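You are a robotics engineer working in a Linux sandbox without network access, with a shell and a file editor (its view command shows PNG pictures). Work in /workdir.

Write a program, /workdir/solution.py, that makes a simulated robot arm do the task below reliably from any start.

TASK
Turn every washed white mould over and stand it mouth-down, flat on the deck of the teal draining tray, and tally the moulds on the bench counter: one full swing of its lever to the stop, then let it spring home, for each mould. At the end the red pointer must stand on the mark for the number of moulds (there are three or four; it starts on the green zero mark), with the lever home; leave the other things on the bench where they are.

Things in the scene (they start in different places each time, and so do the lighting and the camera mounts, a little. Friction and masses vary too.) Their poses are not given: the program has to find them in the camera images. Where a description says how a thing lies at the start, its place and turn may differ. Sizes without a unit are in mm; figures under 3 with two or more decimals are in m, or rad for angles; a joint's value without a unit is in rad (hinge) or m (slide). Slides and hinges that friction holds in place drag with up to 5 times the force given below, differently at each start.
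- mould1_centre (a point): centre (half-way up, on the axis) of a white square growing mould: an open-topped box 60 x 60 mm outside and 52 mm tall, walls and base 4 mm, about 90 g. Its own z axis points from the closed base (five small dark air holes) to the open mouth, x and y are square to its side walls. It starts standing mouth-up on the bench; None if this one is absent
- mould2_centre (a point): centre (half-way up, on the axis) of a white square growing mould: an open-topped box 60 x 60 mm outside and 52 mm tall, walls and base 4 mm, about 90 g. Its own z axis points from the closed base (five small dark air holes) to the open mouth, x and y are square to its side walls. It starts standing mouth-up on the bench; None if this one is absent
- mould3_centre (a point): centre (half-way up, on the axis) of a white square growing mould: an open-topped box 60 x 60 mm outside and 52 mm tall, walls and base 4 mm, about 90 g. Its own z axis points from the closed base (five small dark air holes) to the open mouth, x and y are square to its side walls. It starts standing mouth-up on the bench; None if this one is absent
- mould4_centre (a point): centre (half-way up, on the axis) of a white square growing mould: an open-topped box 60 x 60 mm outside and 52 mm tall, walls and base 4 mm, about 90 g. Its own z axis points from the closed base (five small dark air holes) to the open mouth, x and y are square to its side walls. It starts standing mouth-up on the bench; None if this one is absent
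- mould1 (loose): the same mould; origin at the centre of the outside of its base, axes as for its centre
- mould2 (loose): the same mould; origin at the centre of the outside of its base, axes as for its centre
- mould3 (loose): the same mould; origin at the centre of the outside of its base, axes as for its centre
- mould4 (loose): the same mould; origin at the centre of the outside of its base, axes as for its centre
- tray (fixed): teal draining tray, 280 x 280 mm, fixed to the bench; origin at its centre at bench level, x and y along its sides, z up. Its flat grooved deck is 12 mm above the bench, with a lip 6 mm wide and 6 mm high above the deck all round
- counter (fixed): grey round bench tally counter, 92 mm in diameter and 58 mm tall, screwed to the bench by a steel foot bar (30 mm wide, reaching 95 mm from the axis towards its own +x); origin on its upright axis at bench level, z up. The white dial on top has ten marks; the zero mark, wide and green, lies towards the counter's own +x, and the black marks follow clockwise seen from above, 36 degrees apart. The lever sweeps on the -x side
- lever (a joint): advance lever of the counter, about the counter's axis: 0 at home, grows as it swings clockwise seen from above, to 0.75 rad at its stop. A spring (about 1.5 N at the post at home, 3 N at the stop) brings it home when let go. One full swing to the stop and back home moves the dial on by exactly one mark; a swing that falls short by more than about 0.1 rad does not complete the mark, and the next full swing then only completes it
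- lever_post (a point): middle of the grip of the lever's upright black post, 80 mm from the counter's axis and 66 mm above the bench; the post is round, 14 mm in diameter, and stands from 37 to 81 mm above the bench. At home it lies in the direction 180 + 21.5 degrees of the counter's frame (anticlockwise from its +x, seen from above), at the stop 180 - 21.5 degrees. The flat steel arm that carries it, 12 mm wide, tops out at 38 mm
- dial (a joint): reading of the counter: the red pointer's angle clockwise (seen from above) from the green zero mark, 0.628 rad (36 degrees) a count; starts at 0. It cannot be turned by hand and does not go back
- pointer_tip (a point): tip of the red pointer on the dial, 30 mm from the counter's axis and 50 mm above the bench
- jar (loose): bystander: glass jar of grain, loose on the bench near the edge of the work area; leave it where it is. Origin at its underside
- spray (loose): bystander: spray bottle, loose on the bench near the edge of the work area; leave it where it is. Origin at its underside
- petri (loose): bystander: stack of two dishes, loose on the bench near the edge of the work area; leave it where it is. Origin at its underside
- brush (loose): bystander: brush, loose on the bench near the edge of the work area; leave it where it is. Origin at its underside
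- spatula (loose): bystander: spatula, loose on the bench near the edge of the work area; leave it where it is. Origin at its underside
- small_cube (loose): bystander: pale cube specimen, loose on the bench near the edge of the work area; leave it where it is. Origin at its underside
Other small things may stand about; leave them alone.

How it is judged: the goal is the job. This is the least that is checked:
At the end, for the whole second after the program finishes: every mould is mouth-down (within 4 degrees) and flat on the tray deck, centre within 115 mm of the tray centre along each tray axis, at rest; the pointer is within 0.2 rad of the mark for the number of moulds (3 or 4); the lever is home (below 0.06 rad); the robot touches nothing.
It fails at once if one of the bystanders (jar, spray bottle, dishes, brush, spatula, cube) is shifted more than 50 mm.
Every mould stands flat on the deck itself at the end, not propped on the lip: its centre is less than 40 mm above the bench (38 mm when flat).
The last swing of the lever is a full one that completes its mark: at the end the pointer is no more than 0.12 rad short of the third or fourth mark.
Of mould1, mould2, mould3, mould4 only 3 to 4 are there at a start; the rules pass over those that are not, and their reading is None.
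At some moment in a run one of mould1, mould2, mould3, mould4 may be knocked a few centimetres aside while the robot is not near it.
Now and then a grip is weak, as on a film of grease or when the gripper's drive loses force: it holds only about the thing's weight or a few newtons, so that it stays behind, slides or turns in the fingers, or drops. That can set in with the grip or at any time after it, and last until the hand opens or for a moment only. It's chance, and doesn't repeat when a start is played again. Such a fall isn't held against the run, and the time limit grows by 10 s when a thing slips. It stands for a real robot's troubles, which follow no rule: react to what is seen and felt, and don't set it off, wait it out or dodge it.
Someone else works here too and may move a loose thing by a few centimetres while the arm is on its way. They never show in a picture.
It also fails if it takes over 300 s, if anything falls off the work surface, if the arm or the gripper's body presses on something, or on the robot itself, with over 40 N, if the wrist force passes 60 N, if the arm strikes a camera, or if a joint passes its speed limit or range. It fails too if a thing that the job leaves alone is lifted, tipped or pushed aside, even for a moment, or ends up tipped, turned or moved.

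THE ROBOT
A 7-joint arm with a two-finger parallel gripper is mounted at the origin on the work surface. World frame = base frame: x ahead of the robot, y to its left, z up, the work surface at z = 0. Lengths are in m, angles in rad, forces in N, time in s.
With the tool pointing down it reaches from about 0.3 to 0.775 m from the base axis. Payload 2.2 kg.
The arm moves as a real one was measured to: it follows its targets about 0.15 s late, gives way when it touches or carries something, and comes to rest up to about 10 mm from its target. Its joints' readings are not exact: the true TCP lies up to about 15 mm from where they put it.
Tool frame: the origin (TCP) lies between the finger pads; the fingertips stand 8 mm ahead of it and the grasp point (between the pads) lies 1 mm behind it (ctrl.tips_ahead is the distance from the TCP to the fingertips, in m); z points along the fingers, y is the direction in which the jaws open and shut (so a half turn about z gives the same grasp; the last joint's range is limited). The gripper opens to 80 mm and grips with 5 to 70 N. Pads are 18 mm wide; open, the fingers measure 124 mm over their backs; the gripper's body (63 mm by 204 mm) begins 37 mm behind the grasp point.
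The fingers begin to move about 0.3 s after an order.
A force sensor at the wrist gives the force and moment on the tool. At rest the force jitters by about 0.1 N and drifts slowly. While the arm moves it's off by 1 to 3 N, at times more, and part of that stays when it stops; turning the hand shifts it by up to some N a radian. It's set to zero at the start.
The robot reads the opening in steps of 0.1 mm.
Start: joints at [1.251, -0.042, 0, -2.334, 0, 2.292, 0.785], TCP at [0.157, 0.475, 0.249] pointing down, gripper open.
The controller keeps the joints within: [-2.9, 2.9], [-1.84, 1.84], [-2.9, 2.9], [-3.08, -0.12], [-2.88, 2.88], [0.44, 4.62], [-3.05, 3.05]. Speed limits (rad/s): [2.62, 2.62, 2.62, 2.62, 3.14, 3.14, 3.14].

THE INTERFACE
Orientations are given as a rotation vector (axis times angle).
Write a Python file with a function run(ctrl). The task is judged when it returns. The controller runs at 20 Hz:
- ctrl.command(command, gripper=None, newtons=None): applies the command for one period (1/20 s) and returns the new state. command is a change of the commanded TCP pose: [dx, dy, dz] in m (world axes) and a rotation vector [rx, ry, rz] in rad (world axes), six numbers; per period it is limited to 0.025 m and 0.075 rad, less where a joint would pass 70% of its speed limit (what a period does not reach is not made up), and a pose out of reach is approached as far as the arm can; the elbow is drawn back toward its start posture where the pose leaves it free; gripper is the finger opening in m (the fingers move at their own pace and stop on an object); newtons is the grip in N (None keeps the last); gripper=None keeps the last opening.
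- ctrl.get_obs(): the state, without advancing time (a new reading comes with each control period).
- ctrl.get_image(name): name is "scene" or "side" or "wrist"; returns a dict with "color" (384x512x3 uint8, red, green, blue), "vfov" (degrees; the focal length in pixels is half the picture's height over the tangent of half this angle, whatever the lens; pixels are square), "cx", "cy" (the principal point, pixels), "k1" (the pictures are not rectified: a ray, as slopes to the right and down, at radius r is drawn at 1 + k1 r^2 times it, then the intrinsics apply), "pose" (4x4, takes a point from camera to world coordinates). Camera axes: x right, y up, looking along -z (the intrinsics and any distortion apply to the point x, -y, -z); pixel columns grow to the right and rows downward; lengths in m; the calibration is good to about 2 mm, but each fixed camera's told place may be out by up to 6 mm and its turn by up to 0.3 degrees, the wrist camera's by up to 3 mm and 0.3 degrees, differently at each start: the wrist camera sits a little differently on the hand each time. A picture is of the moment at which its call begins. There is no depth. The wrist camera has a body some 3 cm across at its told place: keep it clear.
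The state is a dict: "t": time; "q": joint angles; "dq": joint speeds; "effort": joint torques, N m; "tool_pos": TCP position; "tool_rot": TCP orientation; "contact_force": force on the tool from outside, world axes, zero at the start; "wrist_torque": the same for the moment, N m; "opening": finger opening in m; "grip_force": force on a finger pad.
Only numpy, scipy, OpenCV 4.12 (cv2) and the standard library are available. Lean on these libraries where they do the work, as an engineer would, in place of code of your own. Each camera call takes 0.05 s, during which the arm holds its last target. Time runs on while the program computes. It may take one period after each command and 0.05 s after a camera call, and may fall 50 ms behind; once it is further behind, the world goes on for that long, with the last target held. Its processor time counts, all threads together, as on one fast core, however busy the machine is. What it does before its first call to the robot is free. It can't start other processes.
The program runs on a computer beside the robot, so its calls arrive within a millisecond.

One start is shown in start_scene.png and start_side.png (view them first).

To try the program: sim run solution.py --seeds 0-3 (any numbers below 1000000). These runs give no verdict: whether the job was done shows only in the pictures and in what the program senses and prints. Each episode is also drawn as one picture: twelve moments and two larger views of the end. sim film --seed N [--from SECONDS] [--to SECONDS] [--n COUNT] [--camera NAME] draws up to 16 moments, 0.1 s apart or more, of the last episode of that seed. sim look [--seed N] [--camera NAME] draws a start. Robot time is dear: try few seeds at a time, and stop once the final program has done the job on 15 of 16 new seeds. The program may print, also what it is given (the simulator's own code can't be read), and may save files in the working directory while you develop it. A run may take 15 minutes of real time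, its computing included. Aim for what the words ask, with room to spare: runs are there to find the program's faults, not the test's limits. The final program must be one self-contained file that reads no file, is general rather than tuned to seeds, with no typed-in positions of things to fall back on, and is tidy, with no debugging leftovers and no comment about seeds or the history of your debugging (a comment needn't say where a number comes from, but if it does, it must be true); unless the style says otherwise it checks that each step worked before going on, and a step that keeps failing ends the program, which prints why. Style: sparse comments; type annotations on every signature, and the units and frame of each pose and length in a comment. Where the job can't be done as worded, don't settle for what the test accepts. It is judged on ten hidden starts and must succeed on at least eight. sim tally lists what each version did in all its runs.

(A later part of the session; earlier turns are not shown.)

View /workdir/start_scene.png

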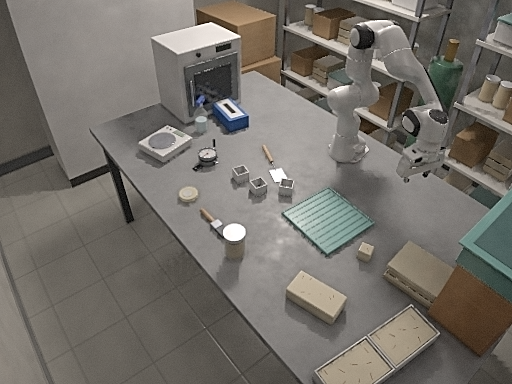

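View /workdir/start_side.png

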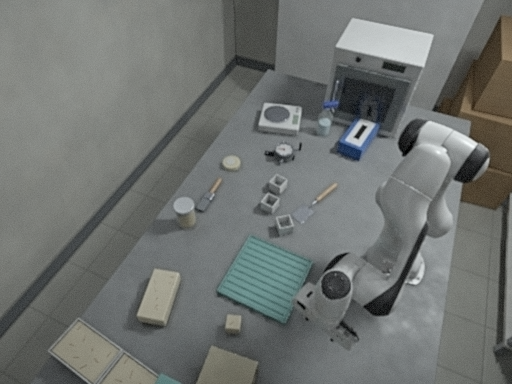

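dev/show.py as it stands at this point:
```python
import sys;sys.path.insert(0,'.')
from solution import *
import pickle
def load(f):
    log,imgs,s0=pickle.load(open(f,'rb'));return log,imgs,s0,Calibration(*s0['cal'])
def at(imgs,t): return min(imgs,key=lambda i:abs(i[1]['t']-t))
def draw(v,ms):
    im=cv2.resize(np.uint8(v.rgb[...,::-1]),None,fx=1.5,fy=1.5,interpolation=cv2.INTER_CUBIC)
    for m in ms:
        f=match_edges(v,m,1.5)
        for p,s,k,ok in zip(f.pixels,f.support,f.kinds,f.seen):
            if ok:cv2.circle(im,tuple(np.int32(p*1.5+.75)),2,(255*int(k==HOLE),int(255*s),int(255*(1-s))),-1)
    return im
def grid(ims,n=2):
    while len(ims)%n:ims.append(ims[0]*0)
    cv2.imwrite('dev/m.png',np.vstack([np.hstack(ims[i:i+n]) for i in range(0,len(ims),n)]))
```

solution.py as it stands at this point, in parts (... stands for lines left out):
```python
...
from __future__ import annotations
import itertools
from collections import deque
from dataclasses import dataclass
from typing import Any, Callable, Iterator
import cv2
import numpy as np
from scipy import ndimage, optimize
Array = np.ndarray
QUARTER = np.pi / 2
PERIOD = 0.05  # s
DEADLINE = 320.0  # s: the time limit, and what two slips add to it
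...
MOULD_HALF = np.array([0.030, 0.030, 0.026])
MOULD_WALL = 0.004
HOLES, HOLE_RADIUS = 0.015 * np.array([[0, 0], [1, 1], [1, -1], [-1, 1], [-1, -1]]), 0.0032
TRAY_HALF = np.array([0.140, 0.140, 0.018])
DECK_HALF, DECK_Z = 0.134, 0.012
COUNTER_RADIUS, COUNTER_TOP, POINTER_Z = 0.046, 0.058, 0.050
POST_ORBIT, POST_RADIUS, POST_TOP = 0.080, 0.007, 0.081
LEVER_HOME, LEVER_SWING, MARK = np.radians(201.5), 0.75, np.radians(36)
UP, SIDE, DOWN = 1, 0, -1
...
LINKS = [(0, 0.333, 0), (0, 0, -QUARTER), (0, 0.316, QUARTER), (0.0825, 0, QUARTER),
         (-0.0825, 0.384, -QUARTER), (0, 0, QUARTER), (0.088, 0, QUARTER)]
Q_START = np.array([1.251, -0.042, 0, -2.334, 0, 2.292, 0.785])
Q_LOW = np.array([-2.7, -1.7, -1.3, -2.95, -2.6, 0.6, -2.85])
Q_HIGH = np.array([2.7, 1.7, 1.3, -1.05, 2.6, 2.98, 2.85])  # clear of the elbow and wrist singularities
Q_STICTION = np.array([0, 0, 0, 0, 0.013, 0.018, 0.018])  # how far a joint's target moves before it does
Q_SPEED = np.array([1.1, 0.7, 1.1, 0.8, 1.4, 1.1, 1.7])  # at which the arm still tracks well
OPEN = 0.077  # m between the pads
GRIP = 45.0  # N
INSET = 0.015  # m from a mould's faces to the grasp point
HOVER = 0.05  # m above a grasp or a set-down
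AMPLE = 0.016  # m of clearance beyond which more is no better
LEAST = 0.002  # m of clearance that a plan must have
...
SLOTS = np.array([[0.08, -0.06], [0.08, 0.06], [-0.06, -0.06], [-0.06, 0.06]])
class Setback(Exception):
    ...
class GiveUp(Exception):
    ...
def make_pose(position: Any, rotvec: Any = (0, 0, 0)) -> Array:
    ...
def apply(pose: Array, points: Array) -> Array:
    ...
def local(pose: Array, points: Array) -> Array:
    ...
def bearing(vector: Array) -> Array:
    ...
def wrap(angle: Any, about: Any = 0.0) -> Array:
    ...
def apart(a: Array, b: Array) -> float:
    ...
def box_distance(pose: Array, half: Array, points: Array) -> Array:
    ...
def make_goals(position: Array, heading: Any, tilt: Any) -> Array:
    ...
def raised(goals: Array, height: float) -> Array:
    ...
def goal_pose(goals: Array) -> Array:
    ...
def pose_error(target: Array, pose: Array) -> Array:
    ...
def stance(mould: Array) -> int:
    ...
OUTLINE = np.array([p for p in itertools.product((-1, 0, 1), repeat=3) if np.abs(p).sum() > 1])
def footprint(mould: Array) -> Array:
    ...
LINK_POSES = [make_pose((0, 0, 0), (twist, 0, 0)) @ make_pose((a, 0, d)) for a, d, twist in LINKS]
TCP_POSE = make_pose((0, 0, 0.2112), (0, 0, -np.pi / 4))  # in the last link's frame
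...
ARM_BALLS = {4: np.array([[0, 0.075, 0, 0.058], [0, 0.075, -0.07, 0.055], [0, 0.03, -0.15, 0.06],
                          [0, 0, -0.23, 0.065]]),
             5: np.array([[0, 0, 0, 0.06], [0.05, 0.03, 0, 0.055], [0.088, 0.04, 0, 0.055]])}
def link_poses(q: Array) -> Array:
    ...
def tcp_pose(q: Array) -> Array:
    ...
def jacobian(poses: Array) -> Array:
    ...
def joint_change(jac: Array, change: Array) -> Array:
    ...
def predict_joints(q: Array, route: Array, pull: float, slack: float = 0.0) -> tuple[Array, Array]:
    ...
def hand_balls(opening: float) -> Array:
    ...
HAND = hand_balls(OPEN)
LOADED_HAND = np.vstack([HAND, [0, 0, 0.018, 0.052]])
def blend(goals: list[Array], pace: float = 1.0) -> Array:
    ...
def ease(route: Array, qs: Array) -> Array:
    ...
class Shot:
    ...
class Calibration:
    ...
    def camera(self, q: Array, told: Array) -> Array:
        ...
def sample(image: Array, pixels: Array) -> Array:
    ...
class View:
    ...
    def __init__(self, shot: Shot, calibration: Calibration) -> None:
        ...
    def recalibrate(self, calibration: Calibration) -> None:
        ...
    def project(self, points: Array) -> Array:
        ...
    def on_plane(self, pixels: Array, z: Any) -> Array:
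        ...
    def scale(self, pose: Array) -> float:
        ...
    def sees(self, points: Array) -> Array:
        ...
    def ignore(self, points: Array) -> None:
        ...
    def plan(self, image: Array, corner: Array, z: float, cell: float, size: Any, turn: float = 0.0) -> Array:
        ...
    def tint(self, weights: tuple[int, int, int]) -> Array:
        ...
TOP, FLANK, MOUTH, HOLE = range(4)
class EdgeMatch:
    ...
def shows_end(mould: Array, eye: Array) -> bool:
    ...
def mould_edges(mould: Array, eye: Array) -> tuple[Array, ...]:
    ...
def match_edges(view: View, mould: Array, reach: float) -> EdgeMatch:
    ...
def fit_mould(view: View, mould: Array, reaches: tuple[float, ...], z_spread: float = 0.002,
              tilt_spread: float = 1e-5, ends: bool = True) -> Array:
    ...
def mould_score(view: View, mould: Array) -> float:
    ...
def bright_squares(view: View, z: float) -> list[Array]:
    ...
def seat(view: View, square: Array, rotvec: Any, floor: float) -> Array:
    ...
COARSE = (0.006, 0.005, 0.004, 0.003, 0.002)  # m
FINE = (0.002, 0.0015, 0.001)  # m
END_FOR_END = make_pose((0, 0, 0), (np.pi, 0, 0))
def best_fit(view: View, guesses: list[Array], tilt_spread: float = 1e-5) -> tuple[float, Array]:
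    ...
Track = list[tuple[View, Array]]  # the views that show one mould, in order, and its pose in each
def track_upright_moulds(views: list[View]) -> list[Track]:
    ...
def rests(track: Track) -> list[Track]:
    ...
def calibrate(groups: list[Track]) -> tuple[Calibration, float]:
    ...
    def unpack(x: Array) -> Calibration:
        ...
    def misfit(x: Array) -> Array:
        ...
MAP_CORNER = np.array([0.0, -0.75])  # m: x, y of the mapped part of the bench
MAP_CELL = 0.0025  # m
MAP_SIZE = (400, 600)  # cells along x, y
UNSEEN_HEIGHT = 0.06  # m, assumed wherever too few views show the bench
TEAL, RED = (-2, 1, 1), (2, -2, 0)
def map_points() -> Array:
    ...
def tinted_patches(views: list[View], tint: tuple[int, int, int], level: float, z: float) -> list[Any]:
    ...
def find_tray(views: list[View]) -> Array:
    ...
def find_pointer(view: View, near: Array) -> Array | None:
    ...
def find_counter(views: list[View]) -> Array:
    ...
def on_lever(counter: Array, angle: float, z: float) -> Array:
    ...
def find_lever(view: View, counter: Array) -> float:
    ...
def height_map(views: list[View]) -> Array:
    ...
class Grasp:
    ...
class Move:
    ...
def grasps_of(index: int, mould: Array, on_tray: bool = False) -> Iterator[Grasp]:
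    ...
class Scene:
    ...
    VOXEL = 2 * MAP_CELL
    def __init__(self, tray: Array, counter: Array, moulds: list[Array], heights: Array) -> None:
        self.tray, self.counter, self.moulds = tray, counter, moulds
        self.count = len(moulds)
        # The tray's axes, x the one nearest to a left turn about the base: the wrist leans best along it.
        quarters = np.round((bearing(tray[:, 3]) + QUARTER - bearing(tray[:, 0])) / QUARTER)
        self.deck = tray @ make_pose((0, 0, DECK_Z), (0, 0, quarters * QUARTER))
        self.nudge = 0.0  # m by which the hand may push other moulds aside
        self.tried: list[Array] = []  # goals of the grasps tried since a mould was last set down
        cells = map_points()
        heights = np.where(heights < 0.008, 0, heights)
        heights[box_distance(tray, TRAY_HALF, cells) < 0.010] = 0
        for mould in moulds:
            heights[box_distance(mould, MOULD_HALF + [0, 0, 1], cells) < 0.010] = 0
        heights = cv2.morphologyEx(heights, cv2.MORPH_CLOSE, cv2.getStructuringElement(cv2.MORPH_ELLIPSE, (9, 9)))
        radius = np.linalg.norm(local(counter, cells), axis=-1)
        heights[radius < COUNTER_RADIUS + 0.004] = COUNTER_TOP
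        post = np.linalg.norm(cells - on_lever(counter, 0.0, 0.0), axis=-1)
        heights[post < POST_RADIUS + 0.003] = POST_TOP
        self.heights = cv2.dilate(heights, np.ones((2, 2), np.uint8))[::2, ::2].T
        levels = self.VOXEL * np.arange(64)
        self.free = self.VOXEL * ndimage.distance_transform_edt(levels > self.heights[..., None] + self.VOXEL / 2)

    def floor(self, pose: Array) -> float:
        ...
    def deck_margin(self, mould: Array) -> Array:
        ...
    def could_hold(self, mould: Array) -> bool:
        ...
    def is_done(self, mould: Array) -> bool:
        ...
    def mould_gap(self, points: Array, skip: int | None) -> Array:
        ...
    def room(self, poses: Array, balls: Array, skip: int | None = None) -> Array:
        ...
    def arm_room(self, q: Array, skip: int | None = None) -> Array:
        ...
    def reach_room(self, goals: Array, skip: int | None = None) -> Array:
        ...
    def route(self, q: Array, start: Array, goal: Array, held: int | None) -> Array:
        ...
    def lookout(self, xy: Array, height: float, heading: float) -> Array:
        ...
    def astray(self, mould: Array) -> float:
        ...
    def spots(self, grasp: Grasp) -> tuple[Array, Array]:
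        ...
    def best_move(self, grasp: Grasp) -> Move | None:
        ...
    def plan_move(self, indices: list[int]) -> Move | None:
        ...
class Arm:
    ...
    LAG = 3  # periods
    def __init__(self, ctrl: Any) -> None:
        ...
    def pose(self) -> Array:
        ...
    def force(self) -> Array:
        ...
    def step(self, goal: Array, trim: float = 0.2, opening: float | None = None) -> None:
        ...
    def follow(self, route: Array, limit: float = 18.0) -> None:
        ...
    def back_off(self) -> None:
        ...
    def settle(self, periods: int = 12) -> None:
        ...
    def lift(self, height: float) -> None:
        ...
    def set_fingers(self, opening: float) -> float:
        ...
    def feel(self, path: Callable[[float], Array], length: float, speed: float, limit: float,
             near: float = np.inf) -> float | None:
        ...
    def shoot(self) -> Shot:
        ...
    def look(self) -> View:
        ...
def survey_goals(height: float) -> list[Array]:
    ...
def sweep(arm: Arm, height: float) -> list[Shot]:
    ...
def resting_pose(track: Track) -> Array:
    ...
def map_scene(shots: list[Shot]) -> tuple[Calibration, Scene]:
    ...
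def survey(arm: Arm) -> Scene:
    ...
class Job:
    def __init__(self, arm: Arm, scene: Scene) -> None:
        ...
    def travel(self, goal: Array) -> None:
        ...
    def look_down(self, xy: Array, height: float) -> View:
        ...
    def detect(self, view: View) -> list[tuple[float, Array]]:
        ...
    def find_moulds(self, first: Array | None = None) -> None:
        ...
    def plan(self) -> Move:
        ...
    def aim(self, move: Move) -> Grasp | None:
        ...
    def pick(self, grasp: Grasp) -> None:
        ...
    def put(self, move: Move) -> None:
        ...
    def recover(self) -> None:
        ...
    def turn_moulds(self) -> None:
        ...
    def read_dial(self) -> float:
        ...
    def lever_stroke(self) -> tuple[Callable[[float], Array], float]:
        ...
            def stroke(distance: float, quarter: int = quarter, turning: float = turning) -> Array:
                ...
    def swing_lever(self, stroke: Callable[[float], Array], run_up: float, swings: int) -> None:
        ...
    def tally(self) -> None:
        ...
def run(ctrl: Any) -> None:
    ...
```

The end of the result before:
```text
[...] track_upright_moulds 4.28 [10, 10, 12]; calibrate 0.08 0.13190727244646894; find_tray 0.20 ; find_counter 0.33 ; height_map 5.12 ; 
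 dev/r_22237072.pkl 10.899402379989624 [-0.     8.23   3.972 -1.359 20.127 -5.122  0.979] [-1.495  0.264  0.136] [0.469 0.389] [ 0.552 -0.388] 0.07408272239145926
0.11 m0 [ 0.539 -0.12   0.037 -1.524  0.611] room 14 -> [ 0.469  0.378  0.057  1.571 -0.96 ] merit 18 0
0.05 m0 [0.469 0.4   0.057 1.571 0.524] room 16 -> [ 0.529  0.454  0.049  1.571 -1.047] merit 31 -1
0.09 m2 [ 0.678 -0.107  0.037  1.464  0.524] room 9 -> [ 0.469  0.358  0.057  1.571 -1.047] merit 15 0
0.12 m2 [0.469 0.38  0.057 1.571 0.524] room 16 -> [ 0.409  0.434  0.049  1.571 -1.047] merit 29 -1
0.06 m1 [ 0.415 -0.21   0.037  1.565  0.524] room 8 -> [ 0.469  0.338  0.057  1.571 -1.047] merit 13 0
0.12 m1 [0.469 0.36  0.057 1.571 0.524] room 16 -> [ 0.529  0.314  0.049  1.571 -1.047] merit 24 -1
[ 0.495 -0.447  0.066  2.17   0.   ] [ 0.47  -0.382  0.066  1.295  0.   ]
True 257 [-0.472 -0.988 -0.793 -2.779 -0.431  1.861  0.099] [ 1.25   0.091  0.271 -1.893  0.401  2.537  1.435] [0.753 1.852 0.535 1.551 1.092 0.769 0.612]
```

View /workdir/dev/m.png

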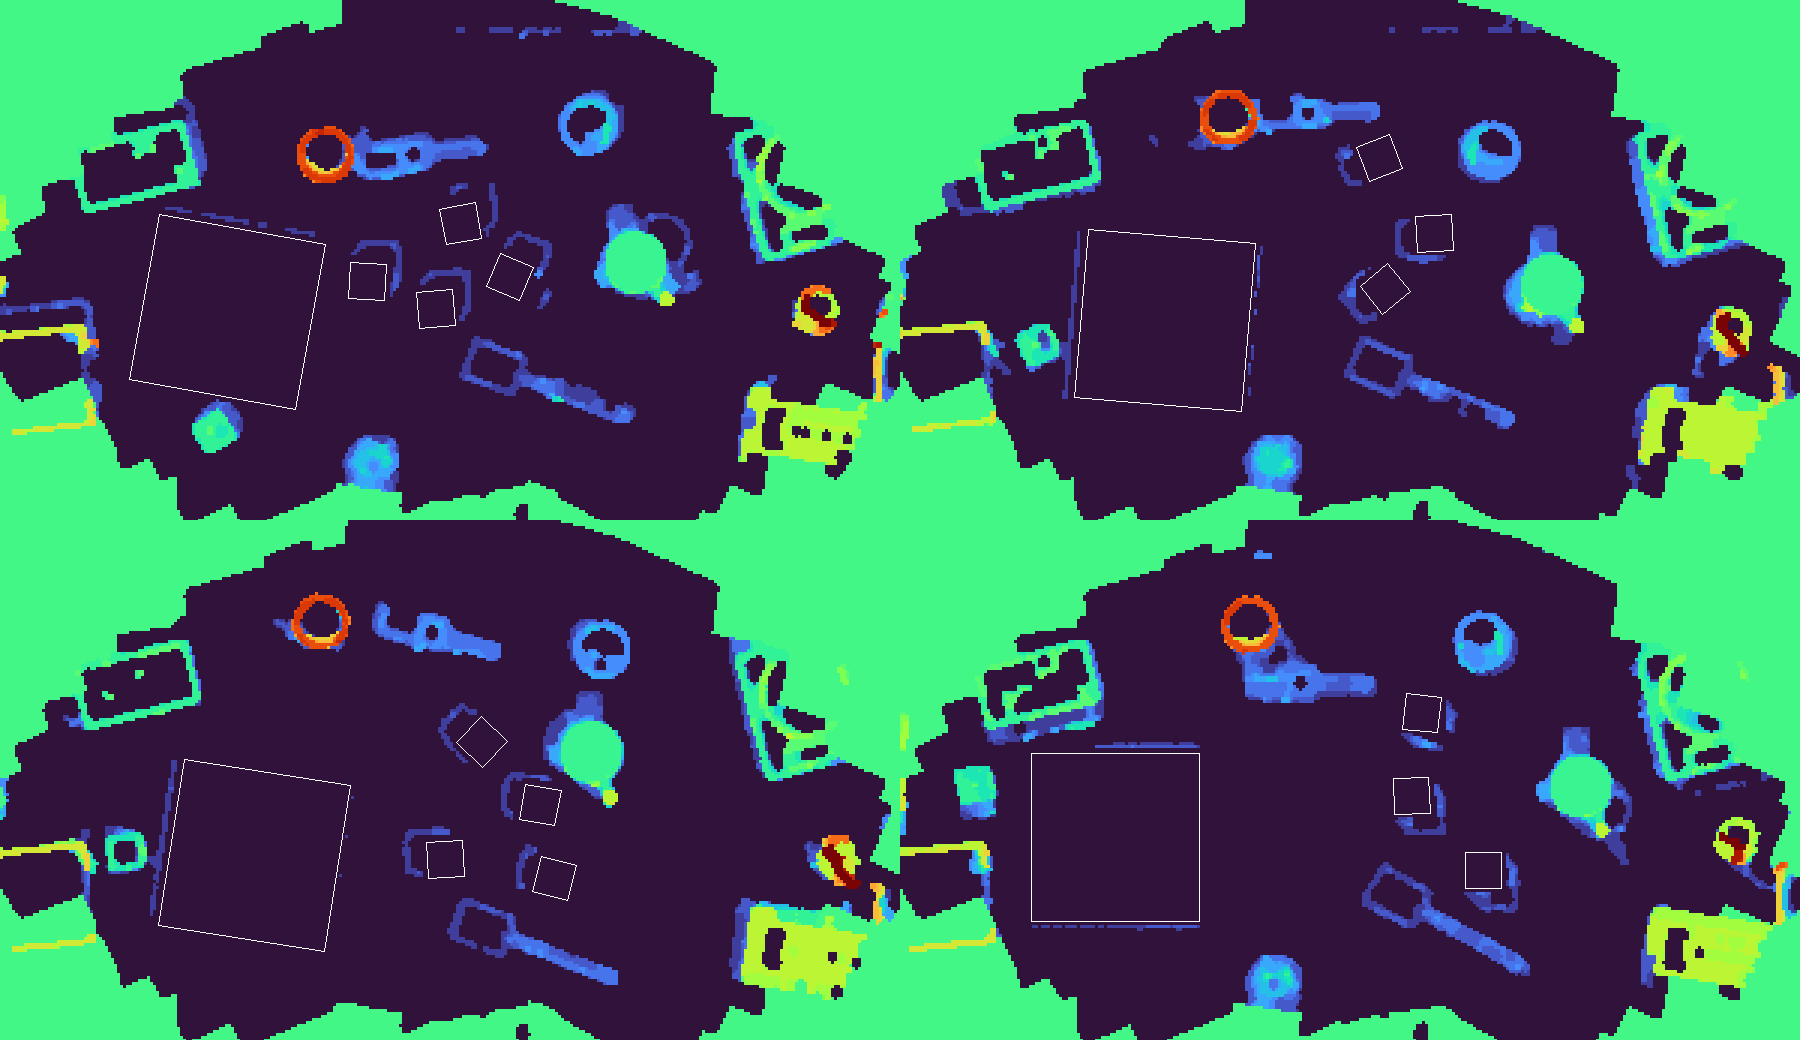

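```bash
cd /workdir; sed -i 's/heights = np.where(heights < 0.008, 0, heights)/heights = np.where(heights < 0.010, 0, heights)  # shadows, and things too flat to be touched/' solution.py; awk 'length>120' solution.py; sim run solution.py --seeds 106-109
```

```text
seed 106: ran (158.35 s, 8.95 s of it while the program computed)
  peaks (forces smoothed over 0.04 s; joint_speed as a share of its limit): {'wrist_N': 15.92, 'joint_speed': 0.55}; upsets: ['mould1 knocked at 48.1 s']
  printed:
    the dial reads 2.98
    3 moulds are mouth-down on the tray and tallied
seed 107: ran (123.49 s, 7.64 s of it while the program computed)
  peaks (forces smoothed over 0.04 s; joint_speed as a share of its limit): {'wrist_N': 6.88, 'joint_speed': 0.55}; upsets: ['mould2 knocked at 54.8 s']
  printed:
    stopped: there is no room to work the lever
seed 108: ran (165.15 s, 9.15 s of it while the program computed)
  peaks (forces smoothed over 0.04 s; joint_speed as a share of its limit): {'wrist_N': 20.14, 'joint_speed': 0.54}; upsets: ['mould2 was moved 27 mm at 34.7 s', 'mould3 knocked at 57.6 s']
  printed:
    36 s: the mould is not where it was
    the dial reads 2.98
    3 moulds are mouth-down on the tray and tallied
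seed 109: ran (215.6 s, 9.8 s of it while the program computed)
  peaks (forces smoothed over 0.04 s; joint_speed as a share of its limit): {'wrist_N': 21.87, 'joint_speed': 0.53}
  printed:
    80 s: the mould did not meet the deck as expected (+13 mm)
    112 s: the mould is not where it was
    the dial reads 4.00
    4 moulds are mouth-down on the tray and tallied
seed 106 drawn, picture: /workdir/pics/film_38_106.png
seed 107 drawn, picture: /workdir/pics/film_38_107.png
seed 108 drawn, picture: /workdir/pics/film_38_108.png
seed 109 drawn, picture: /workdir/pics/film_38_109.png
4 run
```

View /workdir/pics/film_38_107.png

View /workdir/pics/film_38_109.png

```bash
cd /workdir; cat solution.py dev/tail.py dev/cut2.py > dev/run.py; sim run dev/run.py --seeds 107; sim film --seed 109 --from 72 --to 82 --n 16 --camera wrist
```

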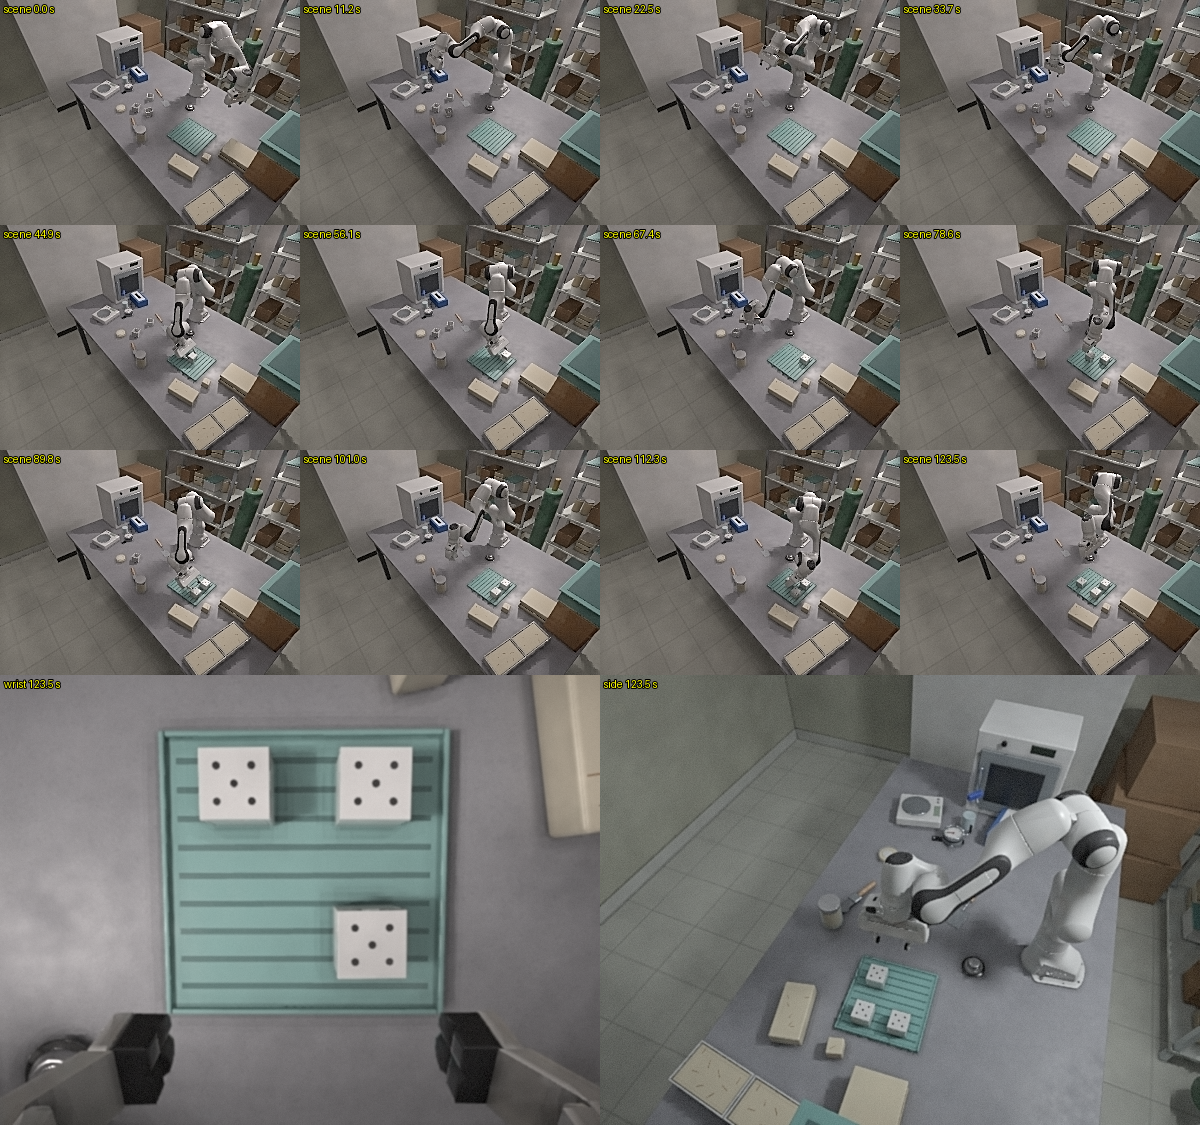

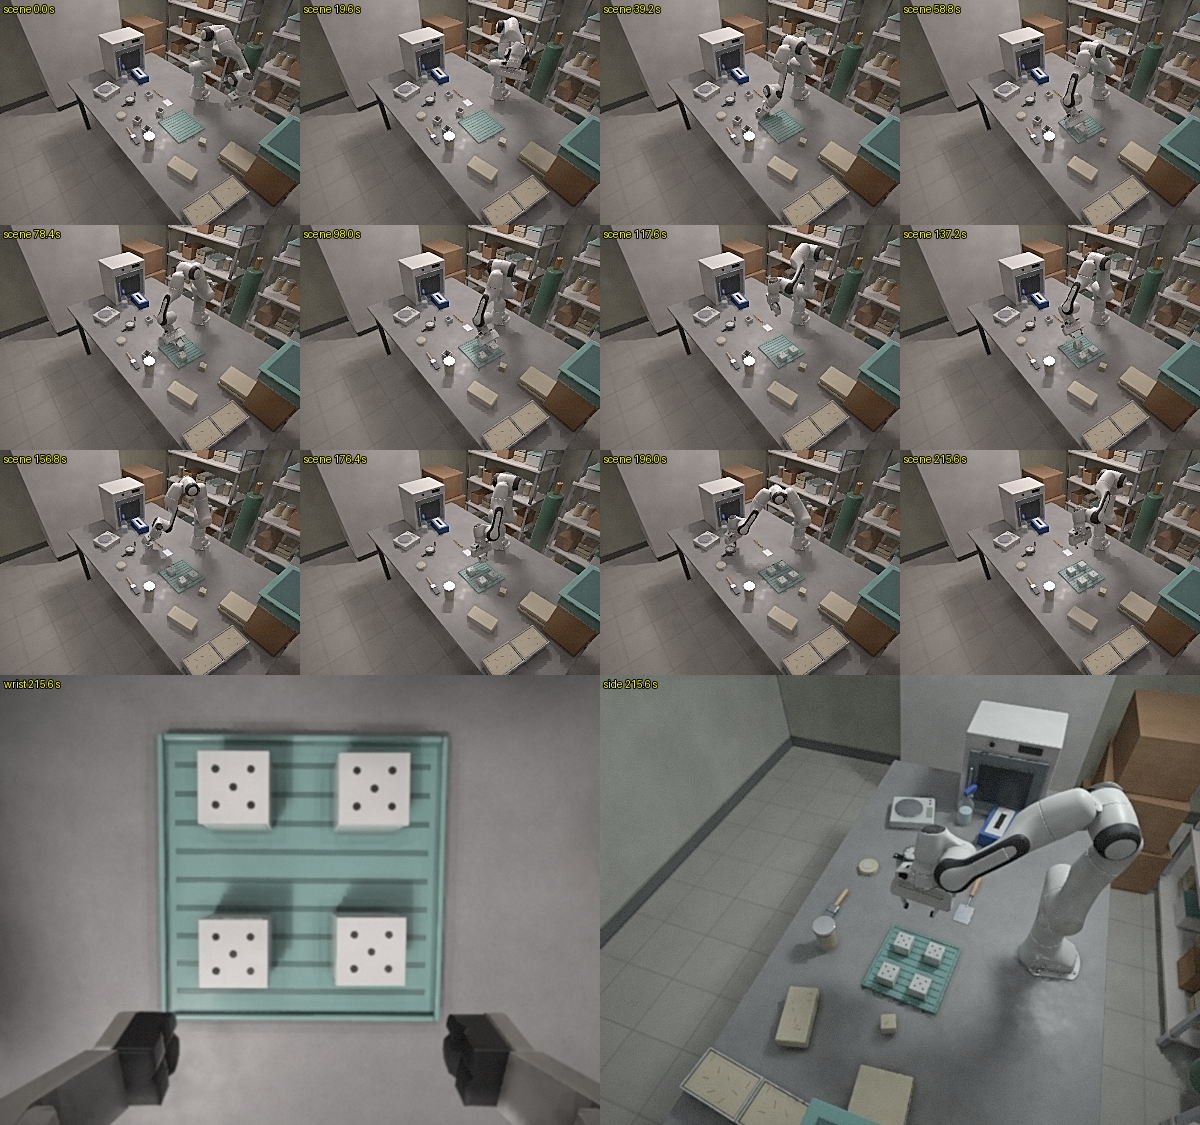

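```text
seed 107: ran (35.23 s, 8.38 s of it while the program computed)
  peaks (forces smoothed over 0.04 s; joint_speed as a share of its limit): {'wrist_N': 2.75, 'joint_speed': 0.3}
  printed:
    cal [-0.     7.447  3.549 -1.82  18.425 -6.459 -0.181] [-1.753  1.185  1.618] tray [0.455 0.357] counter [ 0.491 -0.489] [array([ 0.423, -0.214,  0.026]), array([ 0.611, -0.181,  0.026]), array([ 0.562, -0.061,  0.026])]
    stopped: enough
    /workdir/dev/r_22277617.pkl
seed 107 drawn, picture: /workdir/pics/film_39_107.png
1 run
picture: /workdir/pics/part_1_109.png
```

```bash
cd /workdir; export OMP_NUM_THREADS=1; python dev/t1.py dev/r_22277617.pkl | tail -4; python - <<'E'
import sys;sys.path.insert(0,'dev')
from show import *
np.set_printoptions(precision=0,suppress=True,linewidth=190)
cal,sc=pickle.load(open('dev/r_22277617.scene','rb'))
print(bearing(sc.counter[:,0]))
body=HAND[HAND[:,2]<-0.03]
for q in range(4):
  for turning in (1,.3):
    gs=[]
    for a in np.linspace(-.15,.9,7):
        post=on_lever(sc.counter,a,.066);b=bearing(post-sc.counter[:3,3])+QUARTER
        post+=(POST_RADIUS+(0.015,0.009)[q%2])*np.array([np.cos(b),np.sin(b),0])
        gs.append(np.r_[post,wrap(bearing(sc.counter[:,0])+q*QUARTER,bearing(post)+Q_START[6])-turning*(a-.375),0])
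    gs=np.array(gs);print(q,turning,sc.room(goal_pose(gs),body)*1e3,sc.reach_room(gs)*1e3)
m=cv2.imread('dev/m.png')[:,:900]
log,imgs,s0,cal=load('dev/r_22277617.pkl')
ims=[cv2.resize(imgs[i][0]['color'][...,::-1],(693,520)) for i in (6,8,30)]
cv2.imwrite('dev/m.png',np.vstack([np.hstack([m,ims[0]]),np.hstack([ims[1],ims[2],m[:,:207]*0])]))
E
```

View /workdir/dev/m.png

View /workdir/pics/part_1_109.png

```text
0.06 m0 [ 0.433 -0.225  0.037 -0.818  0.349] room 7 -> [ 0.458  0.326  0.057  1.662 -1.222] merit 10 0
0.12 m0 [0.456 0.348 0.057 1.662 0.524] room 16 -> [ 0.522  0.288  0.049  1.662 -1.047] merit 24 -1
FAIL there is no room to work the lever
True 257 [-0.472 -0.988 -0.793 -2.779 -0.431  1.861  0.099] [ 1.25   0.091  0.271 -1.893  0.401  2.537  1.435] [0.753 1.852 0.535 1.551 1.092 0.769 0.612]
0.21138225219824233
0 1 [-22. -30. -30. -12.  -3.  12.  11.] [56. 60. 66. 73. 80. 89. 98.]
0 0.3 [-21. -26. -23. -12.  -3.  -3.   4.] [56. 60. 66. 73. 80. 89. 98.]
1 1 [-16.  -4.   9.   7.   8.  16.  19.] [ 58.  62.  68.  76.  84.  92. 101.]
1 0.3 [-16.  -4.   9.   7.   8.  10.  16.] [ 58.  62.  68.  76.  84.  92. 101.]
2 1 [-22. -30. -30. -12.  -3.  12.  11.] [   56.    60.    66.    73. -1000. -1000. -1000.]
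2 0.3 [-21. -26. -23. -12.  -3.  -3.   4.] [   56.    60.    66.    73.    80. -1000. -1000.]
3 1 [-20. -21. -25. -11.   8.  16.  19.] [ 58.  62.  68.  76.  84.  92. 100.]
3 0.3 [-16. -19. -25. -11.   2.  10.  16.] [ 58.  62.  68.  76.  84.  92. 100.]
```

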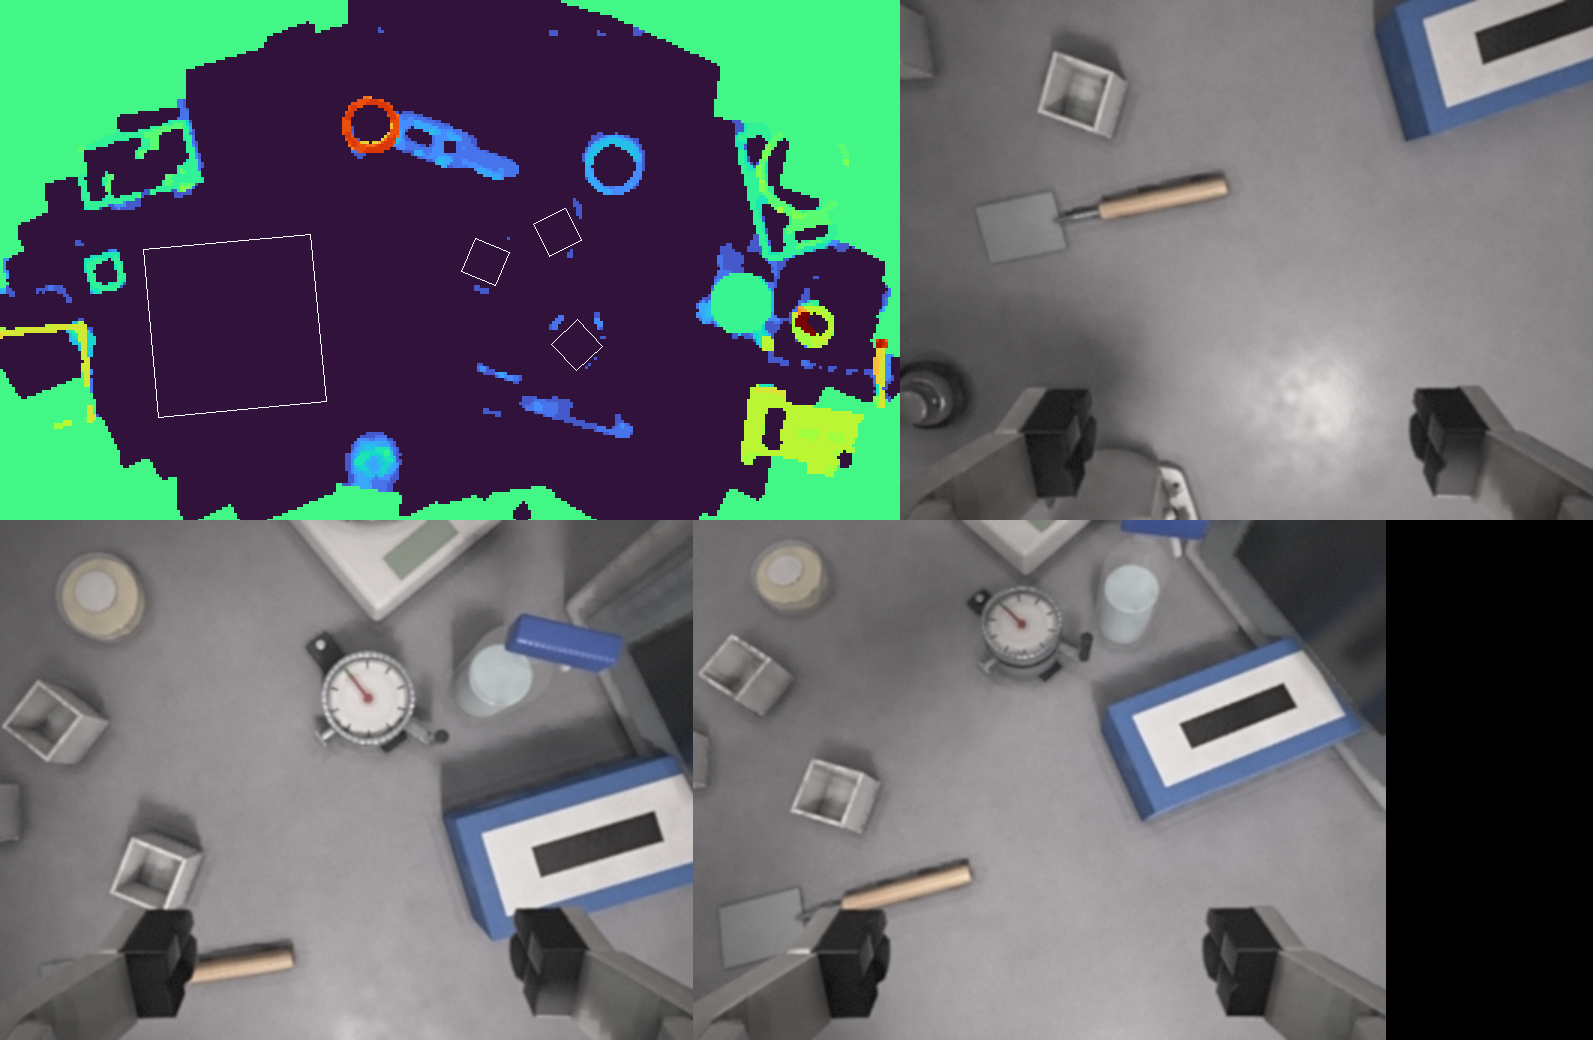

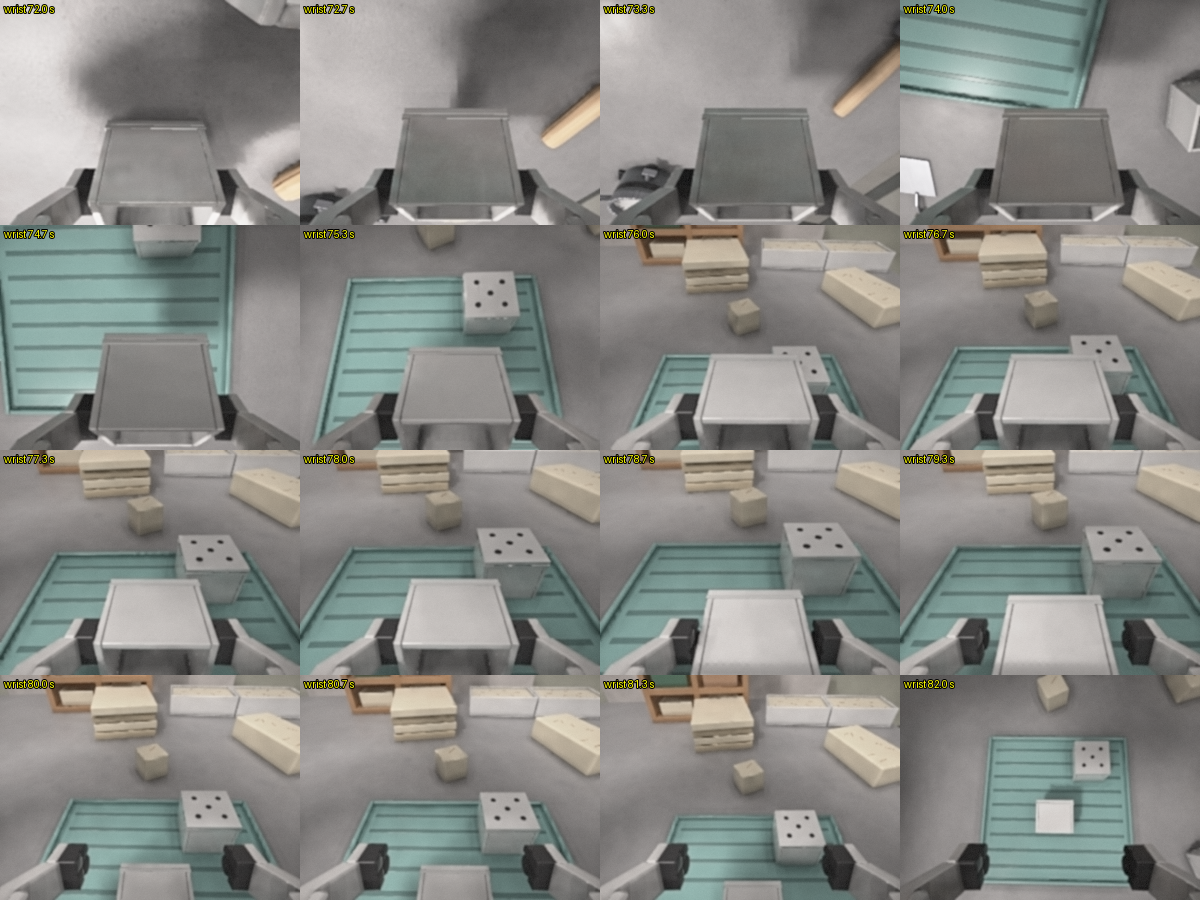

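```bash
cd /workdir; export OMP_NUM_THREADS=1; cat > dev/t13.py <<'E'
import sys;sys.path.insert(0,'dev')
from show import *
rows=[]
for f in sys.argv[1:]:
    log,imgs,s0,cal=load(f);_,sc=pickle.load(open(f.replace('.pkl','.scene'),'rb'))
    cells=np.argwhere(sc.heights>0.07);P=np.c_[cells*.005+MAP_CORNER,sc.heights[tuple(cells.T)]]
    P=P[np.hypot(P[:,0]-.47,P[:,1]+.62)<.085];c=P[:,:2].mean(0);print(f,c,P[:,2].max(),np.ptp(P,axis=0),[(h,(P[:,2]>h).sum()) for h in(.1,.14,.18)])
    ims=[]
    for k,(im,o) in enumerate(imgs[:31]):
        v=View(Shot(im,o['q']),cal)
        if v.sees(np.array([[*c,.12]])).all():
            p=v.project(np.array([[*c,.12]]))[0];I=cv2.resize(np.uint8(v.rgb[...,::-1]),None,fx=2,fy=2,interpolation=cv2.INTER_CUBIC)
            for q,z in zip(v.project(P),P[:,2]): cv2.circle(I,tuple(np.int32(q*2)),1,(0,0,255) if z>.14 else (0,160,0),-1)
            ims.append(cv2.getRectSubPix(I,(360,360),tuple(p*2)))
    print(len(ims));rows+=(ims+[ims[0]*0]*5)[:5]
grid(rows,5)
E
python dev/t13.py dev/r_22277617.pkl dev/r_22236988.pkl dev/r_22235931.pkl dev/r_22237072.pkl
```

View /workdir/dev/m.png

```text
dev/r_22277617.pkl [ 0.4535     -0.60526923] 0.19499999284744263 [0.065      0.065      0.11999999] [(0.1, np.int64(36)), (0.14, np.int64(30)), (0.18, np.int64(13))]
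6
dev/r_22236988.pkl [ 0.47682927 -0.61179878] 0.19499999284744263 [0.08       0.075      0.11999999] [(0.1, np.int64(90)), (0.14, np.int64(47)), (0.18, np.int64(4))]
6
dev/r_22235931.pkl [ 0.44232919 -0.63782609] 0.19499999284744263 [0.075      0.065      0.11999999] [(0.1, np.int64(77)), (0.14, np.int64(59)), (0.18, np.int64(22))]
5
dev/r_22237072.pkl [ 0.4608156  -0.64489362] 0.17100000381469727 [0.075 0.07  0.096] [(0.1, np.int64(48)), (0.14, np.int64(41)), (0.18, np.int64(0))]
5
```

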